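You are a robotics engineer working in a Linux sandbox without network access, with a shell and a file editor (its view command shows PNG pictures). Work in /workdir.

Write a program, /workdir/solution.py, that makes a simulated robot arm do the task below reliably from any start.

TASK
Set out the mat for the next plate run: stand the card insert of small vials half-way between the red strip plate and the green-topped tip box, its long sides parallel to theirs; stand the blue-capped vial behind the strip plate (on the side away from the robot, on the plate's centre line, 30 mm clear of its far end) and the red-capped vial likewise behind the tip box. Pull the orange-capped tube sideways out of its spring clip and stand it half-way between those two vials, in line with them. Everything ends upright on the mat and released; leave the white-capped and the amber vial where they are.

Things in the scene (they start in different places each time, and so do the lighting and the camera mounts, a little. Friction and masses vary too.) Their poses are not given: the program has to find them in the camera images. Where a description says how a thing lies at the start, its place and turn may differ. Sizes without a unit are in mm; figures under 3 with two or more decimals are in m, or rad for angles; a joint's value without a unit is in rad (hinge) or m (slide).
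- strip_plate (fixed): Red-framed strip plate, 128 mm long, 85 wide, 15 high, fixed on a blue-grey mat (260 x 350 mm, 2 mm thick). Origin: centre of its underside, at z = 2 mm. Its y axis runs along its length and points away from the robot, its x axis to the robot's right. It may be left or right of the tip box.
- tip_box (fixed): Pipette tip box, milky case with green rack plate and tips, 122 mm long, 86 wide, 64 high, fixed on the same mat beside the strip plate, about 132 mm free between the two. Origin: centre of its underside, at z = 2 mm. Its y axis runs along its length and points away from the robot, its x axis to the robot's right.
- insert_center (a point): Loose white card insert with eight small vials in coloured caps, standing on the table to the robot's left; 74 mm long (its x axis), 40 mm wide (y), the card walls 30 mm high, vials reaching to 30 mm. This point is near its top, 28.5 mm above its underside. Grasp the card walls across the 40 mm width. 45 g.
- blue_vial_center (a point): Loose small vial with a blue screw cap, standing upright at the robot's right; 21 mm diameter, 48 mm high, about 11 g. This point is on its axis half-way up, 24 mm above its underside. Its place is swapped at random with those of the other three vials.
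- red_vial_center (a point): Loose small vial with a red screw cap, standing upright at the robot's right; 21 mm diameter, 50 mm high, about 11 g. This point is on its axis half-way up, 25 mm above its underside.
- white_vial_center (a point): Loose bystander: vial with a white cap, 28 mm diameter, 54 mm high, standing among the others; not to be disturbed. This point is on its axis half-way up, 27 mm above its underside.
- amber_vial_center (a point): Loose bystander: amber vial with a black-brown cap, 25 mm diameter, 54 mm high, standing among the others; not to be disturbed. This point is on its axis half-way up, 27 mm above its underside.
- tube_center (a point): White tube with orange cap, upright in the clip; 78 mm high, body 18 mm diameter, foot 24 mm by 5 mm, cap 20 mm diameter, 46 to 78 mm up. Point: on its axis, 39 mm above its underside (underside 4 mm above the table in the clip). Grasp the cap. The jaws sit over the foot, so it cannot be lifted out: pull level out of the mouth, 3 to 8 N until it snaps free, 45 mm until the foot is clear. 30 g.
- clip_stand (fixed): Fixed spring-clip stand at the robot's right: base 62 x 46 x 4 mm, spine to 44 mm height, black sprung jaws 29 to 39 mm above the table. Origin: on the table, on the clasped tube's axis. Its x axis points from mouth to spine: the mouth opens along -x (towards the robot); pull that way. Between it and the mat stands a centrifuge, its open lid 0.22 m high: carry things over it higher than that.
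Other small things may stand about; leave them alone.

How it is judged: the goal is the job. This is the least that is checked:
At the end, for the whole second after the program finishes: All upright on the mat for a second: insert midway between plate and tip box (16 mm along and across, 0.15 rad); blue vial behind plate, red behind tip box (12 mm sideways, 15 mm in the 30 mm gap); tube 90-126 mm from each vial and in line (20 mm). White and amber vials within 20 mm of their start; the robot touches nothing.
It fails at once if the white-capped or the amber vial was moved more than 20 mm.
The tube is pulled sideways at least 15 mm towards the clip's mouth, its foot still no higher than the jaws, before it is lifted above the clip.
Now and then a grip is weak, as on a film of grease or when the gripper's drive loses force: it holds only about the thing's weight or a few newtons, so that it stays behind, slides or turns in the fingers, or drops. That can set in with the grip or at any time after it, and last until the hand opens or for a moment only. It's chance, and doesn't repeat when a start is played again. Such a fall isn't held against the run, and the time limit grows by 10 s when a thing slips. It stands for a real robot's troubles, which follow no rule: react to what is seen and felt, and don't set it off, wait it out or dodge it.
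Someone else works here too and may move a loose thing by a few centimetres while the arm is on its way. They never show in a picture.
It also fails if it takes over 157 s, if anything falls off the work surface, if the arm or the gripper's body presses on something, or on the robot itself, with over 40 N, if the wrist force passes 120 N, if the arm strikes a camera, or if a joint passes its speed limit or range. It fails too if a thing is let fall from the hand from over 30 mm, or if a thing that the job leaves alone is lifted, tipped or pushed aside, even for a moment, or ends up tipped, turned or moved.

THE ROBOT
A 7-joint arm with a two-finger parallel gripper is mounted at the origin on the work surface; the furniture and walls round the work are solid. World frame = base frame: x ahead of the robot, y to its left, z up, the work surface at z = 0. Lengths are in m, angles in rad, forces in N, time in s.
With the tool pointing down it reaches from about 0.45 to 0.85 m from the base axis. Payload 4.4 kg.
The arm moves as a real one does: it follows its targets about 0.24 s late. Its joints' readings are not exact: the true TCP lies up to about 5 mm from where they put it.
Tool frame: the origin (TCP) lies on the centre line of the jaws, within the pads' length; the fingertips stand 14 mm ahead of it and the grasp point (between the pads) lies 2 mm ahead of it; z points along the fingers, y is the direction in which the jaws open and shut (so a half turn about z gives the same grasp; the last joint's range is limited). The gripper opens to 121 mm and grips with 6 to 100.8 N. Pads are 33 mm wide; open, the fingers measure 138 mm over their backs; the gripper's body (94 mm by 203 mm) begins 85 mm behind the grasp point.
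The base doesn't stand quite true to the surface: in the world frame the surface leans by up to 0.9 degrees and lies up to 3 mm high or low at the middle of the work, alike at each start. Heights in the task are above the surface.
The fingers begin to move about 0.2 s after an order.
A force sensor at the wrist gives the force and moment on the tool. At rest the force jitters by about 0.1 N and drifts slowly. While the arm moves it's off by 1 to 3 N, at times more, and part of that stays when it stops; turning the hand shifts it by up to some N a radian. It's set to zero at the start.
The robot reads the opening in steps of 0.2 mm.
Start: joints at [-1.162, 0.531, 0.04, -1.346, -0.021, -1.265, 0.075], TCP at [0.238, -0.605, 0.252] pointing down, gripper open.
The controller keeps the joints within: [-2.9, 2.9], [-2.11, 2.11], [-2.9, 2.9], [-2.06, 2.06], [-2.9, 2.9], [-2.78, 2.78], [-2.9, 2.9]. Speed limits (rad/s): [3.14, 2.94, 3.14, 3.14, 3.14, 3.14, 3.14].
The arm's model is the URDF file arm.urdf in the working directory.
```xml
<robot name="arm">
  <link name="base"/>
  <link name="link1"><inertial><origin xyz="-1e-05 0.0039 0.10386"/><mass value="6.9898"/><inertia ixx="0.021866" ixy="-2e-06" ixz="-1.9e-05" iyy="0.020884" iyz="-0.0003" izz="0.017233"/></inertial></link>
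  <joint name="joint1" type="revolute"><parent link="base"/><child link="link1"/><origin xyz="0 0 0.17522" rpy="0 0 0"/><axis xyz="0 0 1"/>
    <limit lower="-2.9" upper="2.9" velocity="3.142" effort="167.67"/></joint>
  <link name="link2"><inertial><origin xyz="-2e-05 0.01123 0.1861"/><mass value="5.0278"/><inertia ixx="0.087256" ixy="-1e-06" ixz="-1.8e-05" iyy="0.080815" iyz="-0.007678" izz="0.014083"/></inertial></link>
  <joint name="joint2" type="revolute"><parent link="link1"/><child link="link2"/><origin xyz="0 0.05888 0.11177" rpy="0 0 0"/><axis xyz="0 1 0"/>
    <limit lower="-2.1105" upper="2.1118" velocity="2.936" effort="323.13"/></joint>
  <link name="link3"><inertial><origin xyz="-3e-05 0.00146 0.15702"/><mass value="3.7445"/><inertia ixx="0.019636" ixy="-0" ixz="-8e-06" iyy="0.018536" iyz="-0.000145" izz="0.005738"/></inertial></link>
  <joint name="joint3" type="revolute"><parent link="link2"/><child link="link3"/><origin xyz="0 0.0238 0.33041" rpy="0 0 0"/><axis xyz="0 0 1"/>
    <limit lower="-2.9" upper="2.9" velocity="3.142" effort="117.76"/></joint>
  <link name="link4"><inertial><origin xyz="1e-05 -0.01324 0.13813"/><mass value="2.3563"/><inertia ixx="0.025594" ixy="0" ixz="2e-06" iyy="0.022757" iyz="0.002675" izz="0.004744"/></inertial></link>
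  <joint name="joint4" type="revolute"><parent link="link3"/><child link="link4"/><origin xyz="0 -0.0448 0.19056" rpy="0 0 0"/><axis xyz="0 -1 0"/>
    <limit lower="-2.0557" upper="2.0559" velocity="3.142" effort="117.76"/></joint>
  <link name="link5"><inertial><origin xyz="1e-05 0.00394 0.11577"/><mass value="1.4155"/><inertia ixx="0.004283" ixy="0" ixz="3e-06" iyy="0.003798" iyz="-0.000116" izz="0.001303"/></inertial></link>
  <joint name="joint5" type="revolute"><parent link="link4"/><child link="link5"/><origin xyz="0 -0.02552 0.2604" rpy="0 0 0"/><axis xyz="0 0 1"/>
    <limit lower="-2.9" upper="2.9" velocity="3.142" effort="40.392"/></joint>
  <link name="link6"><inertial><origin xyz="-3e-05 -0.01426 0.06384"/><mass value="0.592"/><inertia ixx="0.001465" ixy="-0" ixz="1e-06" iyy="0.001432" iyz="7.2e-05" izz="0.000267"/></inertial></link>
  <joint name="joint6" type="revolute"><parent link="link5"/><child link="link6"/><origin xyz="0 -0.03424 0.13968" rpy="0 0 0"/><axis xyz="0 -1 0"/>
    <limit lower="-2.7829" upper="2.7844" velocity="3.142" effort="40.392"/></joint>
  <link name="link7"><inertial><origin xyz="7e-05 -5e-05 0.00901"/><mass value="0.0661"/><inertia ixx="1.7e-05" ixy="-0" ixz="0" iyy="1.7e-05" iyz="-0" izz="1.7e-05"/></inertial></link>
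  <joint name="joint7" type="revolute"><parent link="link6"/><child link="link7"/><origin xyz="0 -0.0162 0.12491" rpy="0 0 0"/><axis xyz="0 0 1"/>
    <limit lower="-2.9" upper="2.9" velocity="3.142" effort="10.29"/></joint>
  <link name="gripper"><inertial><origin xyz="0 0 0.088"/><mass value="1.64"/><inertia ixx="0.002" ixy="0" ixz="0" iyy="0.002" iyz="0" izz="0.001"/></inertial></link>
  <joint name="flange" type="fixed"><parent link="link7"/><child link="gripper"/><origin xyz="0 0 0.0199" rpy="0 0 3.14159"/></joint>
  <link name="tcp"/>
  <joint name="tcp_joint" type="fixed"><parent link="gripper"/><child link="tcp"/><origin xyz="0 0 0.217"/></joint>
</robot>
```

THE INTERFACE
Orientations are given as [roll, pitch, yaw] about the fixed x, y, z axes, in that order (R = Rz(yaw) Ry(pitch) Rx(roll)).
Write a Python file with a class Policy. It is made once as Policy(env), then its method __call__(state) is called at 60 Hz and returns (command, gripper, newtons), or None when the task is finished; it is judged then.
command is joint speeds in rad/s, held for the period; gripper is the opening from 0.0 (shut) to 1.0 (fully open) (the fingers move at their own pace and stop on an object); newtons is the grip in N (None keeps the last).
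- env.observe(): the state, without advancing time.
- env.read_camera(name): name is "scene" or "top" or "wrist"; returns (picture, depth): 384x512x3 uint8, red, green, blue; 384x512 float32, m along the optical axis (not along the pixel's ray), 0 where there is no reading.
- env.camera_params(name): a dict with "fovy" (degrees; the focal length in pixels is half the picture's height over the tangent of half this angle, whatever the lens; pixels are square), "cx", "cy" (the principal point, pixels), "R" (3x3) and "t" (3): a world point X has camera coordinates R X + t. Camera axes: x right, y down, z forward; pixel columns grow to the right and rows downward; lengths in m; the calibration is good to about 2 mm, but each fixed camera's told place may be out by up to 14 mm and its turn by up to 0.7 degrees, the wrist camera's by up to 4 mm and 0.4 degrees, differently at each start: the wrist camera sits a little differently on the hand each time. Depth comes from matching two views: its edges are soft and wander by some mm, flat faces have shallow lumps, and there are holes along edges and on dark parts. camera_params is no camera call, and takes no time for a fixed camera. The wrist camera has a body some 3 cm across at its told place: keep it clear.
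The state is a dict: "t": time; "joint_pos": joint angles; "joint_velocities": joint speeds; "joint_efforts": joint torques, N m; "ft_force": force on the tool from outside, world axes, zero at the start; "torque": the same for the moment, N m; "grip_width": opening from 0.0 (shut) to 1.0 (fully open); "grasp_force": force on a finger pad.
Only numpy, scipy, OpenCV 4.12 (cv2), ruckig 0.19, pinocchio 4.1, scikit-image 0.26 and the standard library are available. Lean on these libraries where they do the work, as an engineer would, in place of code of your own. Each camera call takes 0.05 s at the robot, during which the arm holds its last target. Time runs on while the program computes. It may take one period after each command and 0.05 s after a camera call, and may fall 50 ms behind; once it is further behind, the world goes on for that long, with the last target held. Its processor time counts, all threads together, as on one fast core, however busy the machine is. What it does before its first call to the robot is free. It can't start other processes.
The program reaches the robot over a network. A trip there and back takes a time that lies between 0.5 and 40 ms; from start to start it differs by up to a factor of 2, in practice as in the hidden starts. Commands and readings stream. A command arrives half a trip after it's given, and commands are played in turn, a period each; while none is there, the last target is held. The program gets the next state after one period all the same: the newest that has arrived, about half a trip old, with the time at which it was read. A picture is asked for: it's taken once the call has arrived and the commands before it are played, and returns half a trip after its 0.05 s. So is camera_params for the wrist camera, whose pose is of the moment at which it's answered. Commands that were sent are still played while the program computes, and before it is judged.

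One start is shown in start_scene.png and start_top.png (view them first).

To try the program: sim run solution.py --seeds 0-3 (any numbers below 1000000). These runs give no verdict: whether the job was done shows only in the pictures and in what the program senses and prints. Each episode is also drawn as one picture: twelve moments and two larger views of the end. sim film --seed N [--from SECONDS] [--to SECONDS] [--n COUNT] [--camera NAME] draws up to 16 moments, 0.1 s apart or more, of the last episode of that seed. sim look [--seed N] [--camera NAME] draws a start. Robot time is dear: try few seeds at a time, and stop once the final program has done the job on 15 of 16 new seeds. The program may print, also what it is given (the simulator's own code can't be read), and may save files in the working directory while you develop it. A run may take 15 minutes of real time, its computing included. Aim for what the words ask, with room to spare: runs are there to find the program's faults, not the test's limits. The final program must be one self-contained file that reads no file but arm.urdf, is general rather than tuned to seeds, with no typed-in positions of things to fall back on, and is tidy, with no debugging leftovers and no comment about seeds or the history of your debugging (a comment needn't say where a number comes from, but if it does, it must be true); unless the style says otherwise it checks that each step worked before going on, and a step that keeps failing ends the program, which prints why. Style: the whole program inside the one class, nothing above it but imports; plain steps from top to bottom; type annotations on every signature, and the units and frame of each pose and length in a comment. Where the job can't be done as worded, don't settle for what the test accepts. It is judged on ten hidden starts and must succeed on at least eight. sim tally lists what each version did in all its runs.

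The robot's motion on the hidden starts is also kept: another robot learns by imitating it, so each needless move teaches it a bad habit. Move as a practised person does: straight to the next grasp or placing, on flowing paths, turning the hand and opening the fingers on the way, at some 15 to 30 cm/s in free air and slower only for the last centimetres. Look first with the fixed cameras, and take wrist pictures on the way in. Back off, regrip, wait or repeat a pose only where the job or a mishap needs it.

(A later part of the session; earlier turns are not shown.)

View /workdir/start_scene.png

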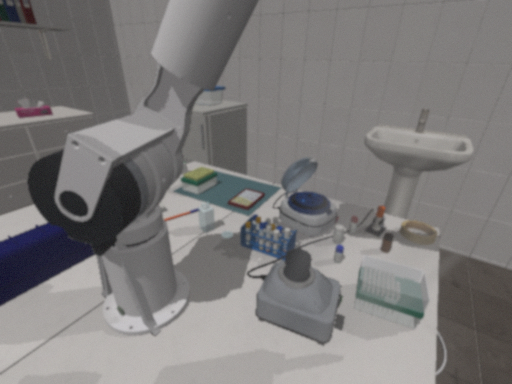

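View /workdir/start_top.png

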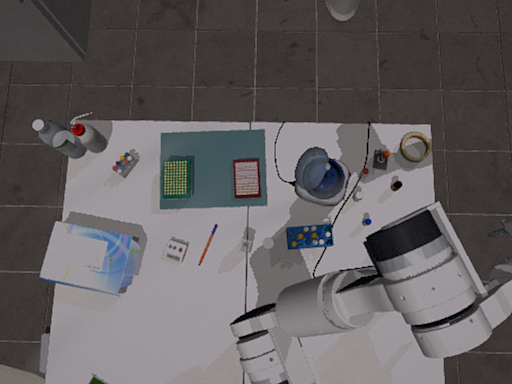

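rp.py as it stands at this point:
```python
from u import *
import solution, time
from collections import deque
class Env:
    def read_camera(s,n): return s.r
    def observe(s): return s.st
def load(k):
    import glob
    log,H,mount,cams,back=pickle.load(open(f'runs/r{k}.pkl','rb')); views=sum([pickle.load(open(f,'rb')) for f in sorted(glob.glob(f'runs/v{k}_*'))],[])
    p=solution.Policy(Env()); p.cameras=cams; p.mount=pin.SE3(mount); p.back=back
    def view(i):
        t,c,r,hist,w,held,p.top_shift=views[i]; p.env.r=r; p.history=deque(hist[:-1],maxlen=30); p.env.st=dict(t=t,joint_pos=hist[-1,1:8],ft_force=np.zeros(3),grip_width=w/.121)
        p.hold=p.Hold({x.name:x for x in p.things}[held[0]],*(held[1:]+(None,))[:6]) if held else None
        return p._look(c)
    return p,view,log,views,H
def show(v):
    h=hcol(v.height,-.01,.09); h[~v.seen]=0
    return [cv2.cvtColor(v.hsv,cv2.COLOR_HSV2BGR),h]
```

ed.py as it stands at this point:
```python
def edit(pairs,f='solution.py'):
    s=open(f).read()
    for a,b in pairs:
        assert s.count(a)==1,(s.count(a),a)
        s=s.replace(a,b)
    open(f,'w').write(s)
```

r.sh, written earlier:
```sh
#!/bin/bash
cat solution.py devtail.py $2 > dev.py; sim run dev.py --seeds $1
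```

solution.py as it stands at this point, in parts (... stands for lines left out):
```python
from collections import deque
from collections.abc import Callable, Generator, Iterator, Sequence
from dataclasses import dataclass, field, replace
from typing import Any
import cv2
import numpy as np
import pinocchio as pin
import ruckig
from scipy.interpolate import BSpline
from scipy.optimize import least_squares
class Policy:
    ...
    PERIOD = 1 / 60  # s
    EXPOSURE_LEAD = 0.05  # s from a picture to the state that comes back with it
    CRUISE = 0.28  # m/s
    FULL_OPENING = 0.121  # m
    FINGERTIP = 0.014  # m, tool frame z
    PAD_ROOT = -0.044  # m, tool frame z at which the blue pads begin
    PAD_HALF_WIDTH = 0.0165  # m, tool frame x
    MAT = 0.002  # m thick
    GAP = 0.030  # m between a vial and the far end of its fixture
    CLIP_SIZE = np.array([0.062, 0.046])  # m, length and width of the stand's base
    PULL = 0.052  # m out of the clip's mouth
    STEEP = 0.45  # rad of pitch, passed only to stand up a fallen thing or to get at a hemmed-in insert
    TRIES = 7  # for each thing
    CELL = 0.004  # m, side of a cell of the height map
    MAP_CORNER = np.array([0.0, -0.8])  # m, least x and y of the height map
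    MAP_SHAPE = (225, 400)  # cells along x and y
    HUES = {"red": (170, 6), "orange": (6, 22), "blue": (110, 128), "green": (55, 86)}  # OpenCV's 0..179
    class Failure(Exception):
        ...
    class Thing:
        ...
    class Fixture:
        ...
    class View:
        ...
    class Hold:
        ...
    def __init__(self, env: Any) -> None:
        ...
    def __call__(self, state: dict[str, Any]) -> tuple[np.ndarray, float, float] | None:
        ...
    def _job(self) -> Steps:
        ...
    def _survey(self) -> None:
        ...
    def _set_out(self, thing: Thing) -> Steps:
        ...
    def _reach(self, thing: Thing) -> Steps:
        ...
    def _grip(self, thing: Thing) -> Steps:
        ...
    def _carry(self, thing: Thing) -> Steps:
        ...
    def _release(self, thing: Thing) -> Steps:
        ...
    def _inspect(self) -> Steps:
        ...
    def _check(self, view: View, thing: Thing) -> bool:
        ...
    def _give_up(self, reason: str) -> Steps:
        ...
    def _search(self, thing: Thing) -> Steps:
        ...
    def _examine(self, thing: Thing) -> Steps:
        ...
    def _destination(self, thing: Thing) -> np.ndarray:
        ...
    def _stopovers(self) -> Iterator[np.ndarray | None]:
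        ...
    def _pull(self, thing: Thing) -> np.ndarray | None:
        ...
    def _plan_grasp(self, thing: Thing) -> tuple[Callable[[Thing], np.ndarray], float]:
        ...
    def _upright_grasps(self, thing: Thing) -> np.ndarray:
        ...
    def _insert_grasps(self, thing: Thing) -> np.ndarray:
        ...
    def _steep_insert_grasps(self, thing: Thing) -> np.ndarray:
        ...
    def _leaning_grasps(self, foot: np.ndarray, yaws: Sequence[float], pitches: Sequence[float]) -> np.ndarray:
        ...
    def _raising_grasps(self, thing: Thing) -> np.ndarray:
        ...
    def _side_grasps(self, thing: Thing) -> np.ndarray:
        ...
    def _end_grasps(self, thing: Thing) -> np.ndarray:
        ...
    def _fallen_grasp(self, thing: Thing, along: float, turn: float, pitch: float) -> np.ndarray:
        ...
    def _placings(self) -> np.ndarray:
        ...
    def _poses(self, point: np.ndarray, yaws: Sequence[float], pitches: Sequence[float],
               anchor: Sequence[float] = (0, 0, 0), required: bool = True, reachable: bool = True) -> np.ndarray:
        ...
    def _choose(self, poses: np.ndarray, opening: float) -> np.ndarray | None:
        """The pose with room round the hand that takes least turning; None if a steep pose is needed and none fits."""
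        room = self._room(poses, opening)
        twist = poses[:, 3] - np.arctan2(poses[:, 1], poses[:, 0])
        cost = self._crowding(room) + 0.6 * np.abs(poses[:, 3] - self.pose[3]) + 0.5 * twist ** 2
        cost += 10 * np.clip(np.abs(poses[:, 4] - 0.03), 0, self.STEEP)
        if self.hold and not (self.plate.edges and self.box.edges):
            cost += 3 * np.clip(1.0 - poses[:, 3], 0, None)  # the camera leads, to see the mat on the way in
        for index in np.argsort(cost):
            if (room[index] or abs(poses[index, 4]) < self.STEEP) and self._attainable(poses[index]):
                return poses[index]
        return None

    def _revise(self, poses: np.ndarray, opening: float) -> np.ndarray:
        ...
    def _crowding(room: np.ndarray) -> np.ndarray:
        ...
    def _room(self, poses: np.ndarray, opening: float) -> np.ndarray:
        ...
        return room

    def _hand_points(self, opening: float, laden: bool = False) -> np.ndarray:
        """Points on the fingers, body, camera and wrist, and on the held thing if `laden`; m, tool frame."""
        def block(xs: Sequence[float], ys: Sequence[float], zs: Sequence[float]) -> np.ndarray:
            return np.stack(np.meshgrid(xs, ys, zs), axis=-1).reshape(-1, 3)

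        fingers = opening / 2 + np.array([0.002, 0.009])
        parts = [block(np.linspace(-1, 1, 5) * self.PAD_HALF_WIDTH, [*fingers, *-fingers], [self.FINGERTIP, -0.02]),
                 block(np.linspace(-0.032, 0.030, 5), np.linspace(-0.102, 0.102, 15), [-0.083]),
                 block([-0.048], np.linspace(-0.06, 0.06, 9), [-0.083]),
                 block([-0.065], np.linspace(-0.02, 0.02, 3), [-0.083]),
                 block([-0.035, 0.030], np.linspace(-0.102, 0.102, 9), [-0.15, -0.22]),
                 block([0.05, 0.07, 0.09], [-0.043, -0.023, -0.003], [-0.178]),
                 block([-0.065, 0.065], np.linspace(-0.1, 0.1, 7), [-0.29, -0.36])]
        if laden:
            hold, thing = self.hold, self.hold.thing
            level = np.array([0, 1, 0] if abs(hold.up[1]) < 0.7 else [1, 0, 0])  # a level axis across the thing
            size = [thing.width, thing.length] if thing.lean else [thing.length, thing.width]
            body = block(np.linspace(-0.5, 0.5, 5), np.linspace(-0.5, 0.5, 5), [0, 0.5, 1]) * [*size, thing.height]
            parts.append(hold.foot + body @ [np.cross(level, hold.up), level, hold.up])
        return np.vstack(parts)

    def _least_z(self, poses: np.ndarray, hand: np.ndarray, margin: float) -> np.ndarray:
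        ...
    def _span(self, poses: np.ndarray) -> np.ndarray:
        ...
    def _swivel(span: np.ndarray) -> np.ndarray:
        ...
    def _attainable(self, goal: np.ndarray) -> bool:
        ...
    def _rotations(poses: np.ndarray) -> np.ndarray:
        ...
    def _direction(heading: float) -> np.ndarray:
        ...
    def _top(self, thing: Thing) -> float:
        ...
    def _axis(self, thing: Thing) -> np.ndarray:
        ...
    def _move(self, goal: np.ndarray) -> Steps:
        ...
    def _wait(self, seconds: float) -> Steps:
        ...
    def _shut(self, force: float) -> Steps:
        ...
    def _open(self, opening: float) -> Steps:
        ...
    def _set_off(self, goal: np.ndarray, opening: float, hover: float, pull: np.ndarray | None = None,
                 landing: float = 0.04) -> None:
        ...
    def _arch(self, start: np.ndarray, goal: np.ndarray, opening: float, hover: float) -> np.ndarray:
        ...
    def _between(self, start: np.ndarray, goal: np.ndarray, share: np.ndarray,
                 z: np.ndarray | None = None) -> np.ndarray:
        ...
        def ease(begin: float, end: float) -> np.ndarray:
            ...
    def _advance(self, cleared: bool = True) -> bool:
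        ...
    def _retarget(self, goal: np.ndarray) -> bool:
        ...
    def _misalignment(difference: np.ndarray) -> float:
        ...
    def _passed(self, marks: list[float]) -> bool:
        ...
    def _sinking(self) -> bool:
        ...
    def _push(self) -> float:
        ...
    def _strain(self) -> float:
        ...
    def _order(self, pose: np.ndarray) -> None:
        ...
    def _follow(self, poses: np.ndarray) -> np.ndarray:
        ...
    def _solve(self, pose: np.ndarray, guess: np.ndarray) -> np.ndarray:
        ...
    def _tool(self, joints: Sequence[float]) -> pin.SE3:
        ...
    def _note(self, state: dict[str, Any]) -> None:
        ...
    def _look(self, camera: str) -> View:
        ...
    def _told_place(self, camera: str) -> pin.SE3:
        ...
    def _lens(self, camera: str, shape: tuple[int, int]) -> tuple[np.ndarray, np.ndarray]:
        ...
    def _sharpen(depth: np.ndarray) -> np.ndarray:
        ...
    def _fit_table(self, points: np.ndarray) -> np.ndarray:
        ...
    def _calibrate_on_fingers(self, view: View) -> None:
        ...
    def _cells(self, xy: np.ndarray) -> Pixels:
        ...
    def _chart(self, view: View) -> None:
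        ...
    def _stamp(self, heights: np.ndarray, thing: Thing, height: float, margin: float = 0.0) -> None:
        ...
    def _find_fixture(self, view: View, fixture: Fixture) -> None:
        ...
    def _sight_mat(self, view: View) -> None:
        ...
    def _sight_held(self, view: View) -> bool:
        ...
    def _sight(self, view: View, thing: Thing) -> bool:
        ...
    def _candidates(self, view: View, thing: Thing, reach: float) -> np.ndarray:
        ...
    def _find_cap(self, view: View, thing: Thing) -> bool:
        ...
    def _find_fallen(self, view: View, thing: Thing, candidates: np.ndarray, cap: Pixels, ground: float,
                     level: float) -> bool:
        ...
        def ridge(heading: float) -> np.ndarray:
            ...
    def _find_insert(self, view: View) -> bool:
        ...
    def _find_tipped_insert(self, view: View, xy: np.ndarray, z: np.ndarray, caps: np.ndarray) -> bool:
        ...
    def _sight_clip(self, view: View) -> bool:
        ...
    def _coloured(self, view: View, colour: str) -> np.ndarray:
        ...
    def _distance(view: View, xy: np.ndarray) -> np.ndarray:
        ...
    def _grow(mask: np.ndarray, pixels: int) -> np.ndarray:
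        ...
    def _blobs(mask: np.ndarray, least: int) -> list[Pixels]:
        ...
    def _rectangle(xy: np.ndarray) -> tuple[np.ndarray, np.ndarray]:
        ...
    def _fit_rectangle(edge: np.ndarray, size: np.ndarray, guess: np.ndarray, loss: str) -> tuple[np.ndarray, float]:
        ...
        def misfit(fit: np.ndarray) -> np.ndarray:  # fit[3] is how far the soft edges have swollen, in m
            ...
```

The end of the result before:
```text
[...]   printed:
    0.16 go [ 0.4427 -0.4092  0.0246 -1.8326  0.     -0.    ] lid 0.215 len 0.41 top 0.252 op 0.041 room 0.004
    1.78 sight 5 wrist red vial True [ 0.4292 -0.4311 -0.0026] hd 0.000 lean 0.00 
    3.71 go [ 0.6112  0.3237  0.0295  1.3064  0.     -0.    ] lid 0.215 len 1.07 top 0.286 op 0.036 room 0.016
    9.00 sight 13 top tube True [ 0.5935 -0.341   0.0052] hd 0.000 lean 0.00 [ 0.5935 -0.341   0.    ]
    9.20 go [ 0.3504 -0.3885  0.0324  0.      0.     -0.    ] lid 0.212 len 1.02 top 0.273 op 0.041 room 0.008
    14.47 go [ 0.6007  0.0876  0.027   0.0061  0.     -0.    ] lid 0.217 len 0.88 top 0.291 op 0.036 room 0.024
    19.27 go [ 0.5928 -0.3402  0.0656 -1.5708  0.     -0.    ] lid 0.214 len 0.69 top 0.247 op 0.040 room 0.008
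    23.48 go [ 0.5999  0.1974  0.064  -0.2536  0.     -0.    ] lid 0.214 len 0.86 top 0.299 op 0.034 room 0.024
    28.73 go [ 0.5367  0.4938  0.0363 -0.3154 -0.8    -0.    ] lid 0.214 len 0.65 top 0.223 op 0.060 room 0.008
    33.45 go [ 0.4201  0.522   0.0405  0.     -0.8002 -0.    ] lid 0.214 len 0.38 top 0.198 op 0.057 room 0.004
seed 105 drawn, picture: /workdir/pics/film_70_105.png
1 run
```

```bash
cd /workdir && cat > t4.py <<'E'
from rp import *
np.set_printoptions(precision=3,suppress=True,linewidth=220)
p,view,log,views,H=load('565')
for i in range(1,48): view(i)
g=np.array([[0.4201,0.522,0.0405,0,-.8,0]])
hand=p._hand_points(.057); w=hand@p._rotations(g)[0].T+g[0,:3]
un=p.heights[p._cells(w[:,:2])]; o=np.argsort(w[:,2]-un)[:25]; print(np.c_[hand[o],w[o],un[o]]); print(p.table_z)
ims=[]
for h in (p.heights,H):
    im=cv2.resize(hcol(h,-.01,.25)[30:180,240:390].copy(),None,fx=5,fy=5,interpolation=0)
    for q in w: cv2.circle(im,(int(((q[1]+.8)/.004-240)*5),int((q[0]/.004-30)*5)),2,(255,255,255),-1)
    ims.append(im[::-1,::-1])
cv2.imwrite('o.png',np.hstack(ims))
E
python3 t4.py; sim film --seed 105 --from 34.5 --to 36.2 --n 4 --camera top
```

View /workdir/o.png

View /workdir/pics/film_70_105.png

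```text
[[-0.017  0.03   0.014  0.419  0.492  0.019  0.001]
 [-0.017  0.037  0.014  0.419  0.485  0.019  0.001]
 [-0.017 -0.037  0.014  0.419  0.559  0.019 -0.001]
 [-0.017 -0.03   0.014  0.419  0.552  0.019 -0.001]
 [-0.008  0.037  0.014  0.424  0.485  0.025  0.002]
 [-0.008  0.03   0.014  0.424  0.492  0.025  0.001]
 [-0.008 -0.03   0.014  0.424  0.552  0.025 -0.   ]
 [-0.008 -0.037  0.014  0.424  0.559  0.025 -0.001]
 [ 0.    -0.037  0.014  0.43   0.559  0.031  0.002]
 [ 0.     0.037  0.014  0.43   0.485  0.031  0.002]
 [ 0.    -0.03   0.014  0.43   0.552  0.031  0.002]
 [ 0.     0.03   0.014  0.43   0.492  0.031  0.002]
 [ 0.008 -0.037  0.014  0.436  0.559  0.037  0.002]
 [ 0.008 -0.03   0.014  0.436  0.552  0.037  0.002]
 [ 0.008  0.037  0.014  0.436  0.485  0.037  0.002]
 [ 0.008  0.03   0.014  0.436  0.492  0.037  0.001]
 [-0.017  0.03  -0.02   0.394  0.492  0.043  0.002]
 [-0.017  0.037 -0.02   0.394  0.485  0.043  0.002]
 [ 0.017 -0.03   0.014  0.442  0.552  0.043  0.001]
 [ 0.017 -0.037  0.014  0.442  0.559  0.043  0.001]
 [ 0.017  0.03   0.014  0.442  0.492  0.043  0.001]
 [ 0.017  0.037  0.014  0.442  0.485  0.043  0.001]
 [-0.017 -0.03  -0.02   0.394  0.552  0.043 -0.001]
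 [-0.017 -0.037 -0.02   0.394  0.559  0.043 -0.001]
 [-0.035  0.051 -0.15   0.288  0.471  0.12   0.074]]
0.004920639266099571
picture: /workdir/pics/part_0_105.png
```

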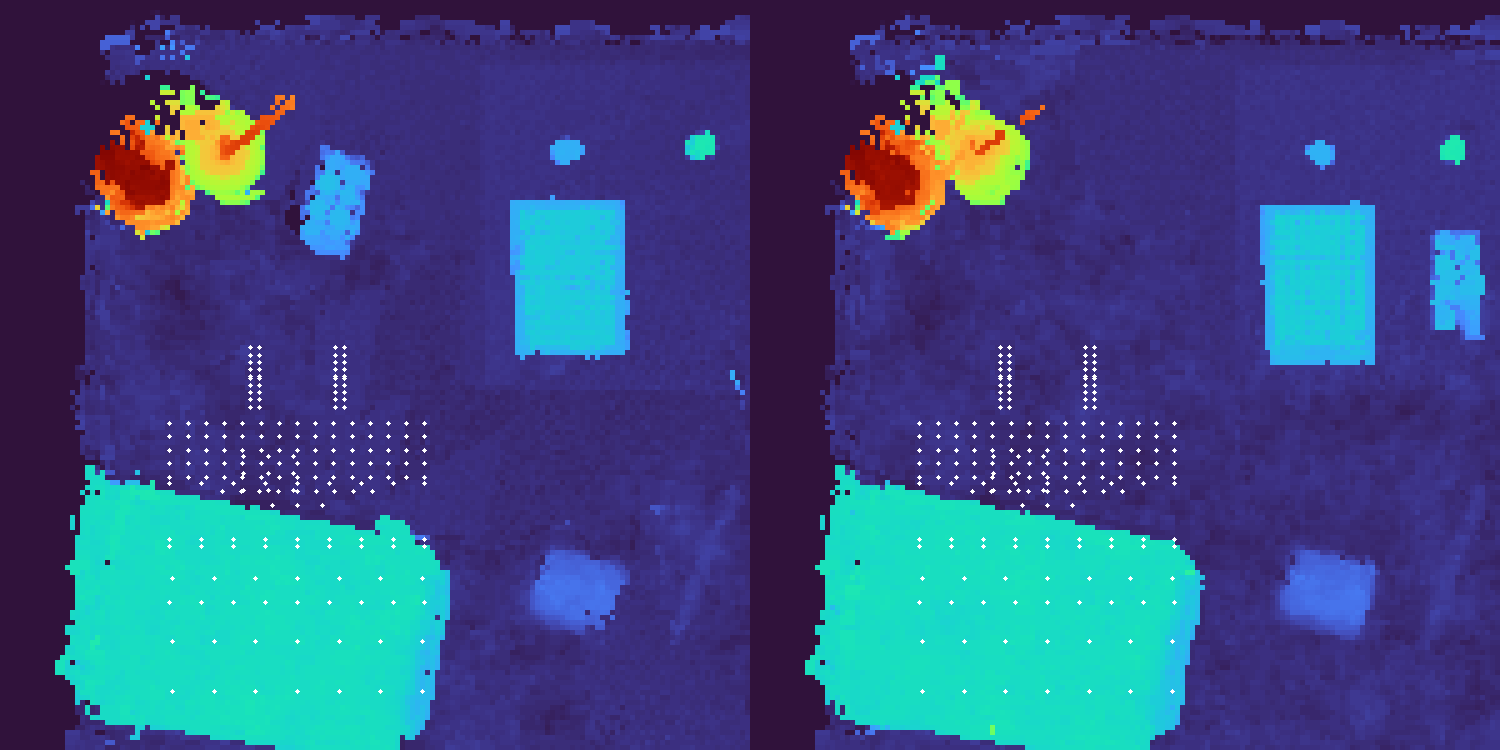

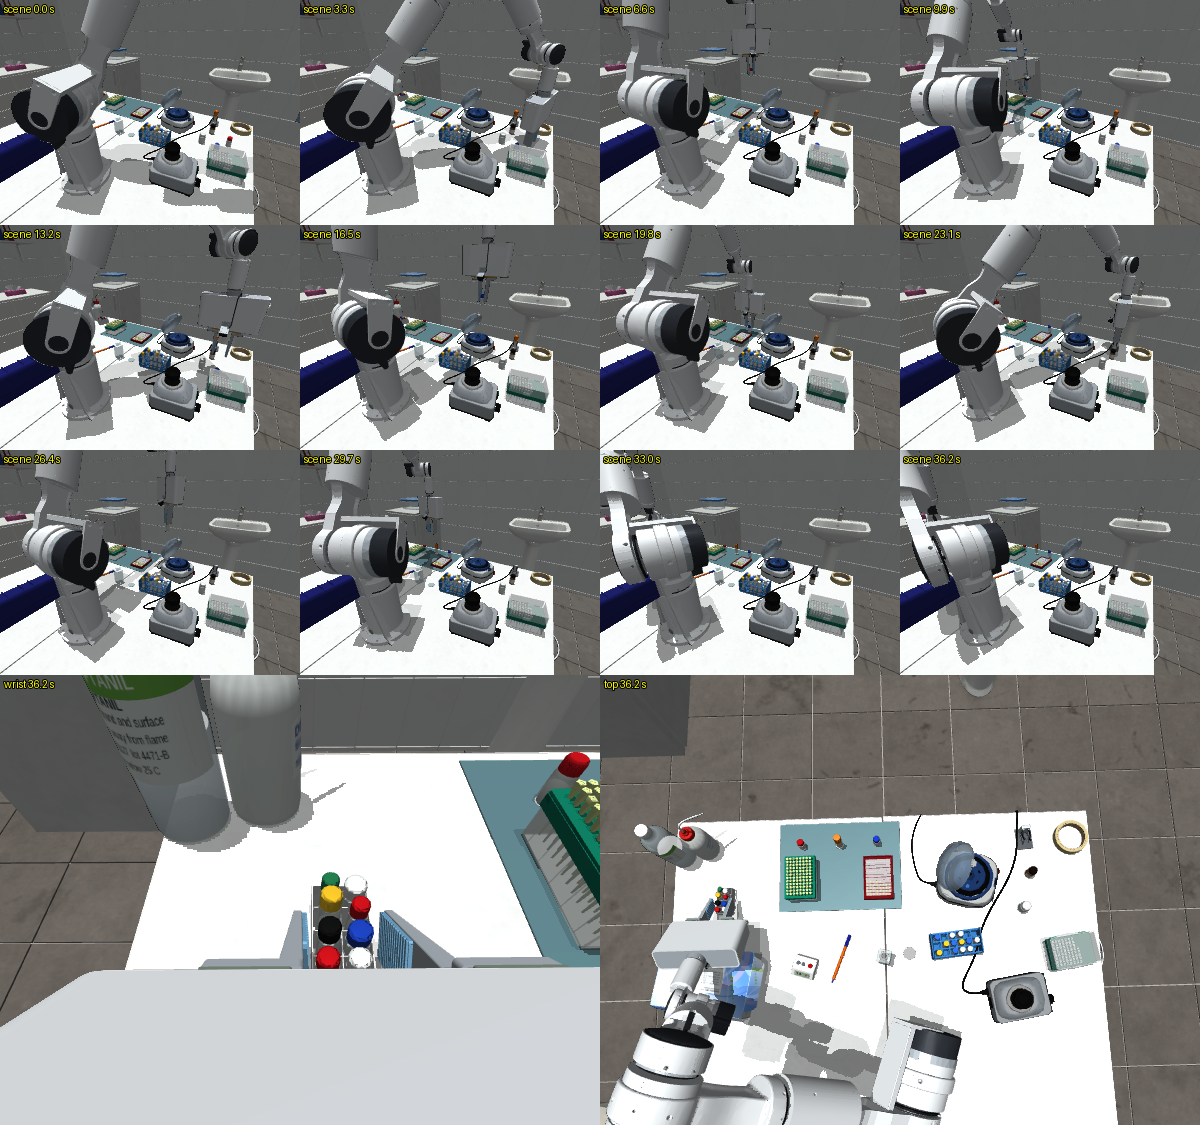

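```bash
cd /workdir && python3 - <<'E'
from ed import edit
edit([
('''                 block([-0.048], np.linspace(-0.06, 0.06, 9), [-0.083]),
                 block([-0.065], np.linspace(-0.02, 0.02, 3), [-0.083]),
                 block([-0.035, 0.030], np.linspace(-0.102, 0.102, 9), [-0.15, -0.22]),
''','''                 block([-0.048], np.linspace(-0.06, 0.06, 9), [-0.083, *upper_body]),
                 block([-0.065], np.linspace(-0.02, 0.02, 3), [-0.083, *upper_body]),
                 block([-0.035, 0.030], np.linspace(-0.102, 0.102, 9), upper_body),
'''),
('''        fingers = opening / 2 + np.array([0.002, 0.009])
''','''        fingers, upper_body = opening / 2 + np.array([0.002, 0.009]), [-0.10, -0.12, -0.15, -0.22]
'''),
('''        for index in np.argsort(cost):
            if (room[index] or abs(poses[index, 4]) < self.STEEP) and self._attainable(poses[index]):
''','''        needed = 0.02 if self.hold and self.hold.stopover is not None else 0.004  # m; a stopover is seen only from afar
        for index in np.argsort(cost):
            if (room[index] >= needed or abs(poses[index, 4]) < self.STEEP) and self._attainable(poses[index]):
'''),
])
E
awk 'length>120{print FILENAME": "FNR}' solution.py; ./r.sh 105
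```

```text
seed 105: ran (45.62 s, 0.1 s of it while the program computed)
  peaks (forces smoothed over 0.04 s; joint_speed as a share of its limit): {'wrist_N': 8.11, 'joint_speed': 0.44}; upsets: ['insert was moved 29 mm at 8.0 s']
  printed:
    0.16 go [ 0.4427 -0.4092  0.0246 -1.8326  0.     -0.    ] lid 0.215 len 0.41 top 0.252 op 0.041 room 0.004
    1.78 sight 5 wrist red vial True [ 0.4292 -0.4311 -0.0026] hd 0.000 lean 0.00 
    3.71 go [ 0.6112  0.3237  0.0295  1.3064  0.     -0.    ] lid 0.215 len 1.07 top 0.286 op 0.036 room 0.016
    9.00 sight 13 top tube True [ 0.5935 -0.341   0.0052] hd 0.000 lean 0.00 [ 0.5935 -0.341   0.    ]
    9.20 go [ 0.3504 -0.3885  0.0324  0.      0.     -0.    ] lid 0.212 len 1.02 top 0.273 op 0.041 room 0.008
    14.47 go [ 0.6007  0.0876  0.027   0.0061  0.     -0.    ] lid 0.217 len 0.88 top 0.291 op 0.036 room 0.024
    19.27 go [ 0.5928 -0.3402  0.0656 -1.5708  0.     -0.    ] lid 0.214 len 0.69 top 0.247 op 0.040 room 0.008
    23.48 go [ 0.5999  0.1974  0.064  -0.2536  0.     -0.    ] lid 0.214 len 0.86 top 0.299 op 0.034 room 0.024
    28.73 go [ 0.5367  0.4938  0.0363 -0.3154 -0.8    -0.    ] lid 0.214 len 0.65 top 0.223 op 0.060 room 0.008
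    33.45 go [ 0.5247  0.4306  0.0405 -0.2618 -0.8002 -0.    ] lid 0.214 len 0.31 top 0.183 op 0.057 room 0.024
    36.23 go [ 0.5425  0.4267  0.0267 -0.2618  0.     -0.    ] lid 0.214 len 0.48 top 0.147 op 0.060 room 0.004
    39.53 go [ 0.4971  0.1957  0.0275  0.0059  0.     -0.    ] lid 0.214 len 0.46 top 0.187 op 0.057 room 0.024
    42.84 go [0.4971 0.1957 0.1525 0.0059 0.     0.    ] lid 0.214 len 0.13 top 0.152 op 0.057 room 0.024
    The mat is set out.
    44.17 END insert True [ 1.586  -0.3918] -0.02 2
    44.17 END blue vial True [-0.5583  2.8472]  1
    44.17 END red vial True [-0.5929 -1.3751]  1
    44.17 END tube True [-0.5683  0.7976]  1
    saved 565
    grip events [] maxF (8.9, 23.8)
seed 105 drawn, picture: /workdir/pics/film_71_105.png
1 run
```

```bash
cd /workdir && cat drop.py drop2.py; sim tally | tail -4; ./r.sh 4 drop.py | cut -c1-170
```

```text
def _drop(s):
    h=int(abs(s.cameras['top']['t'][1])*1e6)
    name=NAMES[h%len(NAMES)]; frac=.12+.75*((h//7)%100)/100
    return s.hold.thing.name==name and s.travelled/s.stations[-1]>frac
Policy.DROP=staticmethod(_drop); GO=0
NAMES=['insert']
def _drop(s): return s.hold.thing.name=='insert' and s.travelled>0.13
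Policy.DROP=staticmethod(_drop); GO=0
version 19, dev.py: 1 runs, on seeds 105; peak wrist force 7 N, highest fall 0 mm, largest shift of a thing to be left alone 0 mm
version 20, dev.py: 1 runs, on seeds 105; peak wrist force 42 N, highest fall 5 mm, largest shift of a thing to be left alone 0 mm
version 21, dev.py: 1 runs, on seeds 105; peak wrist force 8 N, highest fall 0 mm, largest shift of a thing to be left alone 0 mm
The program as it stands hasn't run.
seed 4: ran (44.0 s, 0.07 s of it while the program computed)
  peaks (forces smoothed over 0.04 s; joint_speed as a share of its limit): {'wrist_N': 7.31, 'joint_speed': 0.44}
  printed:
    31.23 FORCED DROP insert [ 0.513   0.3904  0.1767  0.3447  0.     -0.016 ]
    31.69 give up at [ 0.4695  0.291   0.1781 -0.0922  0.     -0.0918] 0.18
    The insert has slipped.
    32.62 sight 46 wrist insert True [0.6305 0.475  0.0033] hd 1.324 lean 0.00 
    32.68 go [ 0.6305  0.475   0.0253  1.3244  0.     -0.    ] lid 0.213 len 0.45 top 0.164 op 0.060 room 0.008
    36.59 go [ 0.4319  0.2299  0.0311 -0.1368 -0.2013 -0.7421] lid 0.213 len 0.72 top 0.283 op 0.057 room 0.024
    40.84 go [ 0.4414  0.2286  0.1514 -0.1368  0.     -0.    ] lid 0.215 len 0.24 top 0.152 op 0.057 room 0.024
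    The mat is set out.
    42.58 END insert True [ 1.0064 -0.9879] -0.0 2
    42.58 END blue vial True [-0.3809  0.374 ]  1
    42.58 END red vial True [-1.5668 -0.5321]  1
    42.58 END tube True [0.1217 2.5749]  1
    saved 785
    grip events [(21.87, 29.9, 17.6), (21.88, 16.8, 17.9), (21.9, 9.4, 18.1)] maxF (7.6, 12.3)
seed 4 drawn, picture: /workdir/pics/film_72_4.png
1 run
```

```bash
cd /workdir && md5sum solution.py && sim run solution.py --seeds 110-117 | grep -v drawn
```

```text
9ed4b359ffd57712d9b167165b16909e  solution.py
seed 110: ran (37.43 s)
  peaks (forces smoothed over 0.04 s; joint_speed as a share of its limit): {'wrist_N': 10.76, 'joint_speed': 0.44}
  printed:
    The mat is set out.
seed 111: ran (36.59 s)
  peaks (forces smoothed over 0.04 s; joint_speed as a share of its limit): {'wrist_N': 42.33, 'joint_speed': 0.45}
  printed:
    The mat is set out.
seed 112: ran (36.28 s)
  peaks (forces smoothed over 0.04 s; joint_speed as a share of its limit): {'wrist_N': 9.87, 'joint_speed': 0.4}
  printed:
    The mat is set out.
seed 113: ran (41.02 s)
  peaks (forces smoothed over 0.04 s; joint_speed as a share of its limit): {'wrist_N': 7.87, 'joint_speed': 0.43}
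  printed:
    The blue vial has slipped.
    The mat is set out.
seed 114: ran (36.88 s)
  peaks (forces smoothed over 0.04 s; joint_speed as a share of its limit): {'wrist_N': 13.71, 'joint_speed': 0.44}
  printed:
    The mat is set out.
seed 115: ran (36.93 s)
  peaks (forces smoothed over 0.04 s; joint_speed as a share of its limit): {'wrist_N': 12.92, 'joint_speed': 0.41}
  printed:
    The mat is set out.
seed 116: ran (37.61 s)
  peaks (forces smoothed over 0.04 s; joint_speed as a share of its limit): {'wrist_N': 11.03, 'joint_speed': 0.36}
  printed:
    The mat is set out.
seed 117: ran (36.67 s)
  peaks (forces smoothed over 0.04 s; joint_speed as a share of its limit): {'wrist_N': 10.58, 'joint_speed': 0.44}; upsets: ['insert was moved 29 mm at 6.9 s']
  printed:
    The mat is set out.
8 run
```

```bash
cd /workdir && ./r.sh 111 | cut -c1-200; ls -t pics | head -12
```

```text
seed 111: ran (36.85 s, 0.08 s of it while the program computed)
  peaks (forces smoothed over 0.04 s; joint_speed as a share of its limit): {'wrist_N': 13.77, 'joint_speed': 0.45}
  printed:
    0.17 go [ 0.4604 -0.4379  0.0243 -1.0472  0.     -0.    ] lid 0.213 len 0.41 top 0.252 op 0.041 room 0.004
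    3.23 go [ 0.546   0.0252  0.0303  1.3646  0.     -0.    ] lid 0.213 len 0.86 top 0.287 op 0.036 room 0.016
    8.01 go [ 0.455  -0.3399  0.0286  0.      0.     -0.    ] lid 0.213 len 0.73 top 0.275 op 0.041 room 0.008
    12.30 go [ 0.5405  0.2578  0.0285  0.0745  0.     -0.    ] lid 0.216 len 0.91 top 0.290 op 0.036 room 0.024
    17.23 go [ 0.5298 -0.3799  0.0641 -1.5708  0.     -0.    ] lid 0.212 len 0.90 top 0.278 op 0.040 room 0.008
    22.08 go [ 0.5437  0.1485  0.0634 -0.4607  0.     -0.    ] lid 0.212 len 0.90 top 0.316 op 0.034 room 0.024
    27.48 go [ 0.5159  0.4283  0.0247 -0.1536  0.     -0.    ] lid 0.213 len 0.48 top 0.195 op 0.060 room 0.008
    30.90 go [ 0.4407  0.142   0.0271  0.0629  0.     -0.4383] lid 0.213 len 0.43 top 0.127 op 0.057 room 0.024
    34.09 go [ 0.4407  0.142   0.1519  0.0629  0.     -0.4438] lid 0.214 len 0.13 top 0.152 op 0.057 room 0.024
    The mat is set out.
    35.41 END insert True [ 0.6953 -0.0335] -0.011 1
    35.41 END blue vial True [0.0466 0.0074]  1
    35.41 END red vial True [-0.6471  0.9007]  1
    35.41 END tube True [-0.5681  0.991 ]  1
    saved 183
    grip events [] maxF (14.7, 17.1)
seed 111 drawn, picture: /workdir/pics/film_81_111.png
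1 run
film_81_111.png
film_80_117.png
film_80_116.png
film_80_115.png
film_80_114.png
film_80_113.png
film_80_112.png
film_80_111.png
film_80_110.png
film_72_4.png
film_71_105.png
part_0_105.png
```

View /workdir/pics/film_80_111.png

```bash
cd /workdir && cat > t5.py <<'E'
from rp import *
np.set_printoptions(precision=4,suppress=True,linewidth=220)
p,view,log,views,H=load('183')
F=np.array([np.linalg.norm(l[0]['ft_force']) for l in log])
from scipy.signal import find_peaks
for i in find_peaks(F,height=5,distance=60)[0]:
    print('peak',round(log[i][0]['t'],2),log[i][5],log[i][0]['ft_force'])
i=F.argmax()
for l in log[i-36:i+16:2]: print(round(l[0]['t'],2),round(l[1][2],4),round(p._tool(l[0]['joint_pos']).translation[2],4),round(l[4],4),np.round(l[0]['ft_force'],1),round(l[2],3))
E
python3 t5.py
```

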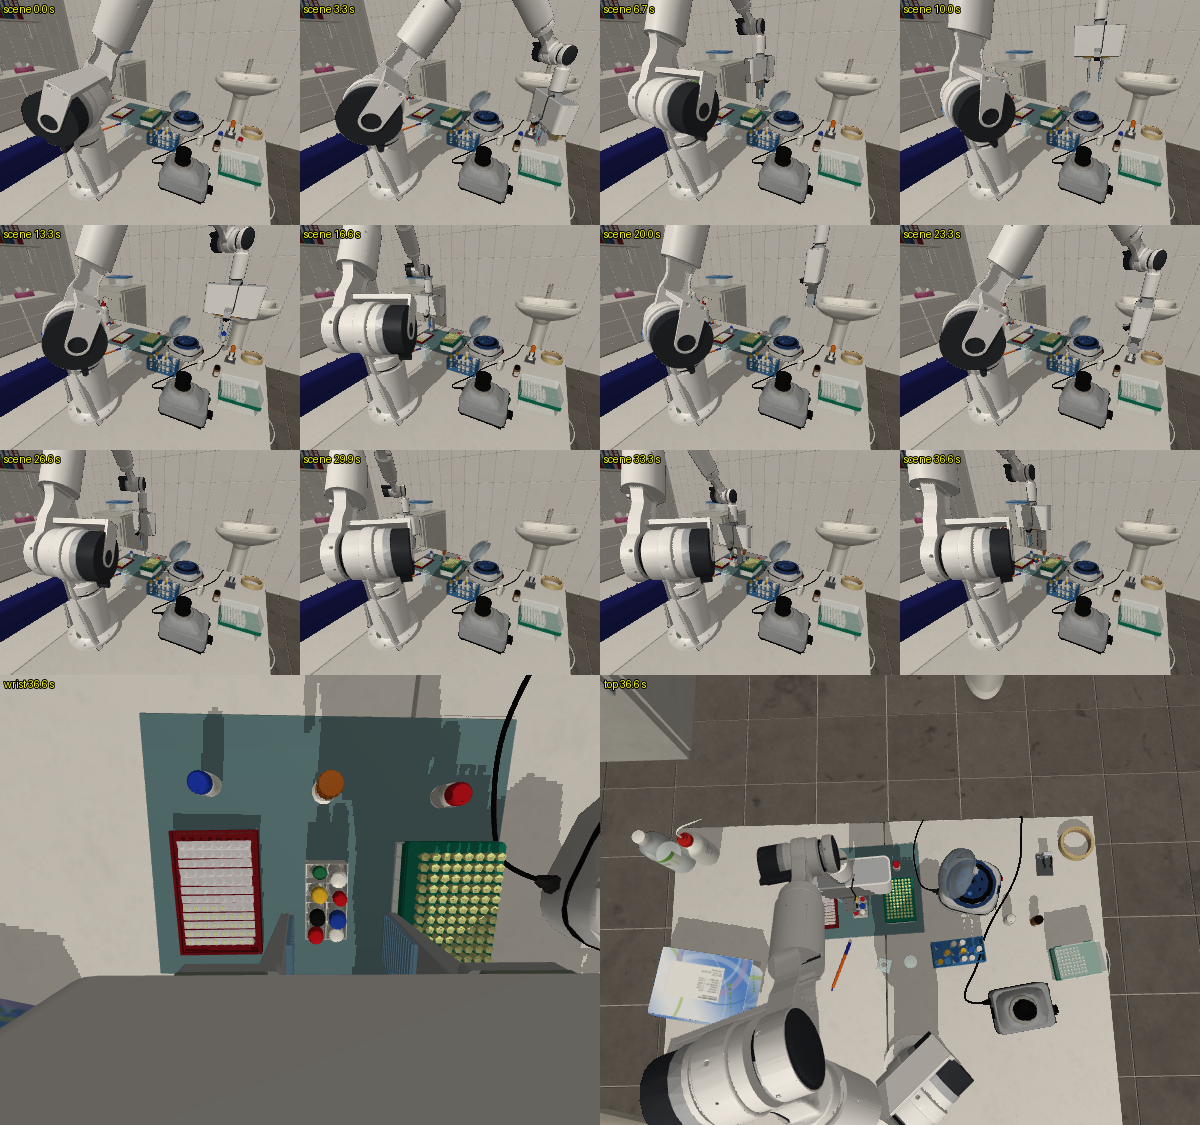

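```text
peak 12.48 blue vial [-0.9485  0.0834  5.0125]
peak 17.09 blue vial [-2.7874 -0.557  14.4391]
peak 22.32 tube [-1.1961 -1.3969 12.6099]
16.44 0.0398 0.0585 0.0088 [-0.9  0.1 -1.3] 0.0
16.48 0.0384 0.0557 0.0073 [-0.9  0.   0.2] 0.0
16.51 0.0371 0.0531 0.0061 [-0.8  0.6  0.4] 0.0
16.54 0.036 0.0506 0.0049 [-0.8  0.3  0.7] 0.0
16.57 0.035 0.0483 0.0039 [-0.6  1.2  0.4] 0.0
16.61 0.034 0.0462 0.003 [-0.8  0.8  0.2] 0.0
16.64 0.0332 0.0443 0.0022 [-0.7  0.6  0.4] 0.0
16.68 0.0326 0.0426 0.0015 [-0.4  0.8  0.2] 0.0
16.71 0.032 0.0411 0.001 [-0.5  0.9 -0. ] 0.0
16.74 0.0316 0.0397 0.0006 [-0.6  0.6  0. ] 0.0
16.77 0.0313 0.0384 0.0003 [-0.4  0.5  0.3] 0.0
16.81 0.0312 0.0373 0.0001 [-0.2  0.6 -0.1] 0.0
16.84 0.0311 0.0363 0.0 [-0.5  0.4 -0.7] 0.0
16.88 0.031 0.0354 0.0 [-0.6  0.3 -0.8] 0.0
16.91 0.031 0.0347 0.0 [-0.7 -0.1 -0.7] 0.0
16.94 0.031 0.0341 0.0 [-0.3  0.1 -0.8] 0.0
16.98 0.031 0.0336 0.0 [-0.3  0.4 -0.1] 0.036
17.06 0.031 0.0333 0.0 [-2.5  0.3 14.1] 0.036
17.09 0.031 0.0333 0.0 [-2.8 -0.6 14.4] 0.036
17.12 0.031 0.0333 0.0 [-2.8 -0.1 13.9] 0.036
17.16 0.031 0.0333 0.0 [-2.5 -0.6 13.7] 0.036
17.19 0.031 0.0331 0.0 [-0.5  0.4 -0.6] 0.036
17.23 0.031 0.0329 0.9013 [-0.3  0.5  0.2] 0.036
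17.26 0.0311 0.0325 0.9012 [-0.5 -0.  -0.3] 0.036
17.29 0.0315 0.0323 0.9009 [-0.7 -0.  -0.5] 0.036
17.32 0.0323 0.032 0.9 [-0.4  0.  -0.3] 0.036
```

```bash
cd /workdir && sim run solution.py --seeds 118-125 | grep -v drawn; sim tally | tail -8; md5sum solution.py; python3 - <<'E'
import cv2,glob,numpy as np,os
ims=[]
for s in range(110,126):
    fs=sorted(glob.glob(f'/workdir/pics/film_*_{s}.png'),key=os.path.getmtime)
    im=cv2.imread(fs[0])[675:990,60:560]; im=cv2.resize(im,None,fx=.8,fy=.8,interpolation=cv2.INTER_AREA); cv2.putText(im,str(s),(5,25),0,.8,(0,0,255),2); ims.append(im)
cv2.imwrite('/workdir/o.png',np.vstack([np.hstack(ims[i:i+4]) for i in range(0,16,4)]))
E
```

View /workdir/o.png

```text
seed 118: ran (37.2 s)
  peaks (forces smoothed over 0.04 s; joint_speed as a share of its limit): {'wrist_N': 39.53, 'joint_speed': 0.36}; upsets: ['insert was moved 15 mm at 7.0 s']
  printed:
    The mat is set out.
seed 119: ran (37.46 s, 0.05 s of it while the program computed)
  peaks (forces smoothed over 0.04 s; joint_speed as a share of its limit): {'wrist_N': 14.04, 'joint_speed': 0.39}; upsets: ['insert was moved 27 mm at 7.5 s']
  printed:
    The mat is set out.
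seed 120: ran (60.54 s)
  peaks (forces smoothed over 0.04 s; joint_speed as a share of its limit): {'wrist_N': 10.05, 'joint_speed': 0.45}
  printed:
    The tube has slipped.
    The tube has moved.
    The insert has slipped.
    The mat is set out.
seed 121: ran (36.53 s)
  peaks (forces smoothed over 0.04 s; joint_speed as a share of its limit): {'wrist_N': 8.88, 'joint_speed': 0.42}; upsets: ['insert was moved 15 mm at 7.1 s']
  printed:
    The mat is set out.
seed 122: ran (36.29 s)
  peaks (forces smoothed over 0.04 s; joint_speed as a share of its limit): {'wrist_N': 11.21, 'joint_speed': 0.44}; upsets: ['insert was moved 25 mm at 16.2 s']
  printed:
    The mat is set out.
seed 123: ran (36.63 s)
  peaks (forces smoothed over 0.04 s; joint_speed as a share of its limit): {'wrist_N': 11.01, 'joint_speed': 0.44}; upsets: ['insert was moved 18 mm at 15.7 s']
  printed:
    The mat is set out.
seed 124: ran (36.97 s)
  peaks (forces smoothed over 0.04 s; joint_speed as a share of its limit): {'wrist_N': 10.1, 'joint_speed': 0.45}
  printed:
    The mat is set out.
seed 125: ran (40.12 s, 0.08 s of it while the program computed)
  peaks (forces smoothed over 0.04 s; joint_speed as a share of its limit): {'wrist_N': 9.91, 'joint_speed': 0.44}; upsets: ['insert was moved 32 mm at 15.5 s']
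  printed:
    The insert has slipped.
    The mat is set out.
8 run
version 16, dev.py: 8 runs, on seeds 30-37; peak wrist force 18 N, highest fall 0 mm, largest shift of a thing to be left alone 0 mm
version 17, solution.py: 10 runs, on seeds 100-109; peak wrist force 12 N, highest fall 0 mm, largest shift of a thing to be left alone 0 mm
version 18, dev.py: 1 runs, on seeds 105; peak wrist force 8 N, highest fall 0 mm, largest shift of a thing to be left alone 0 mm
version 19, dev.py: 1 runs, on seeds 105; peak wrist force 7 N, highest fall 0 mm, largest shift of a thing to be left alone 0 mm
version 20, dev.py: 1 runs, on seeds 105; peak wrist force 42 N, highest fall 5 mm, largest shift of a thing to be left alone 0 mm
version 21, dev.py: 2 runs, on seeds 105,111; peak wrist force 14 N, highest fall 0 mm, largest shift of a thing to be left alone 0 mm
version 22, dev.py: 1 runs, on seeds 4; peak wrist force 7 N, highest fall 58 mm, largest shift of a thing to be left alone 0 mm
version 23, solution.py as it stands: 16 runs, on seeds 110-125; peak wrist force 42 N, highest fall 2 mm, largest shift of a thing to be left alone 0 mm
9ed4b359ffd57712d9b167165b16909e  solution.py
```

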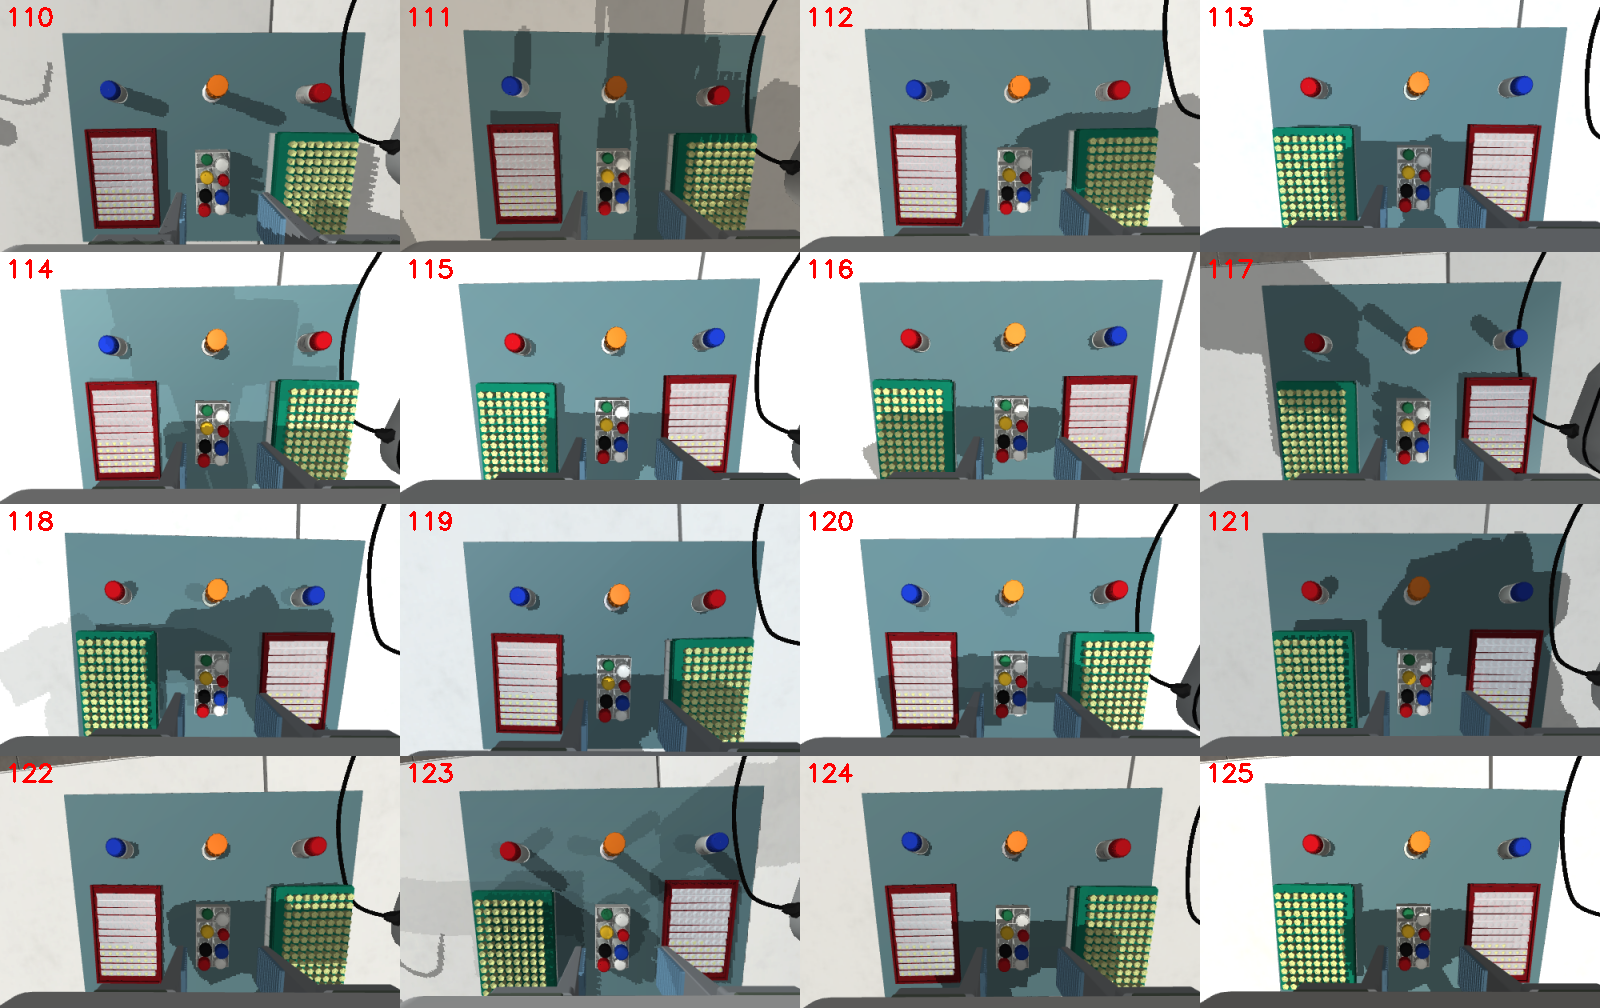

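```bash
cd /workdir && sim film --seed 120 --from 22 --to 44 --n 16 --camera wrist; rm -f sol_before_lean.py t1.py t2.py t3.py t4.py t5.py
```

```text
picture: /workdir/pics/part_1_120.png
```

View /workdir/pics/part_1_120.png

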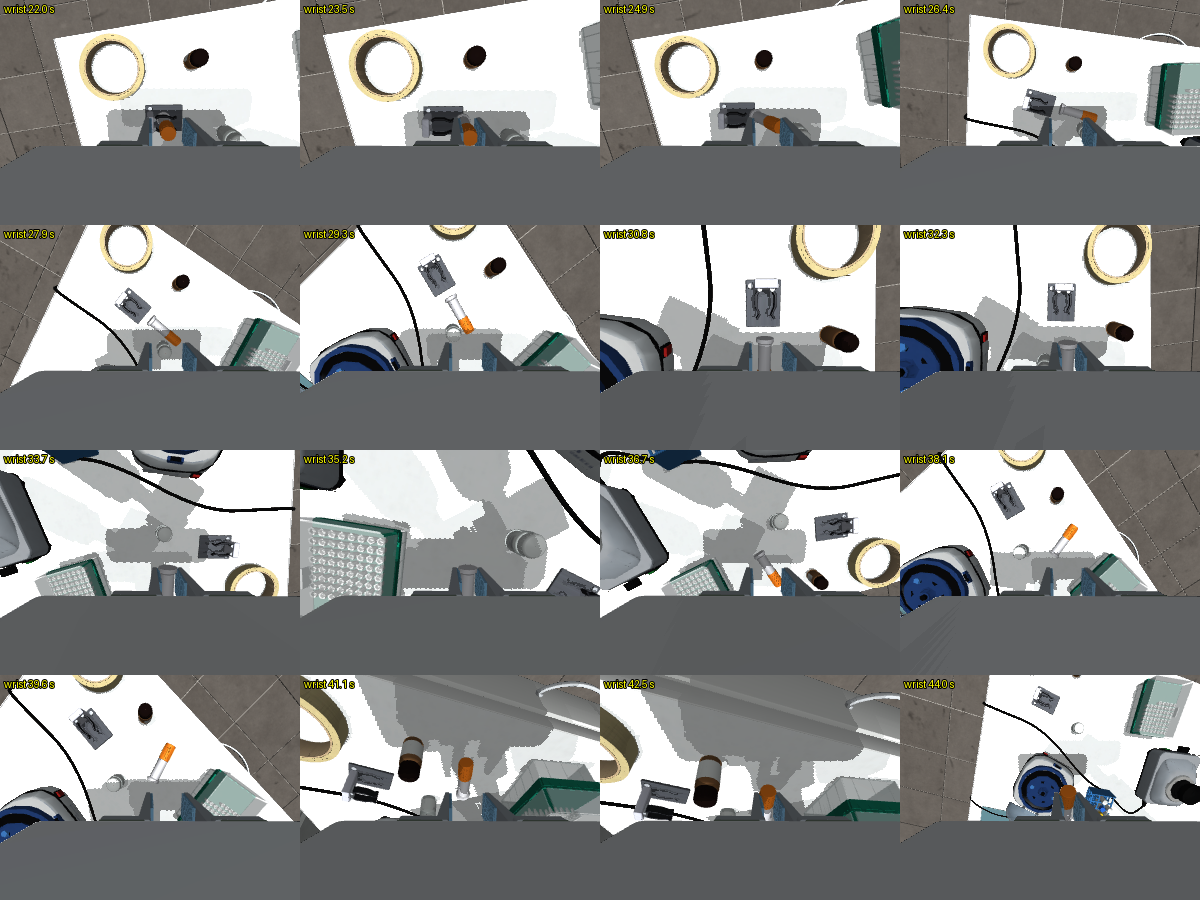

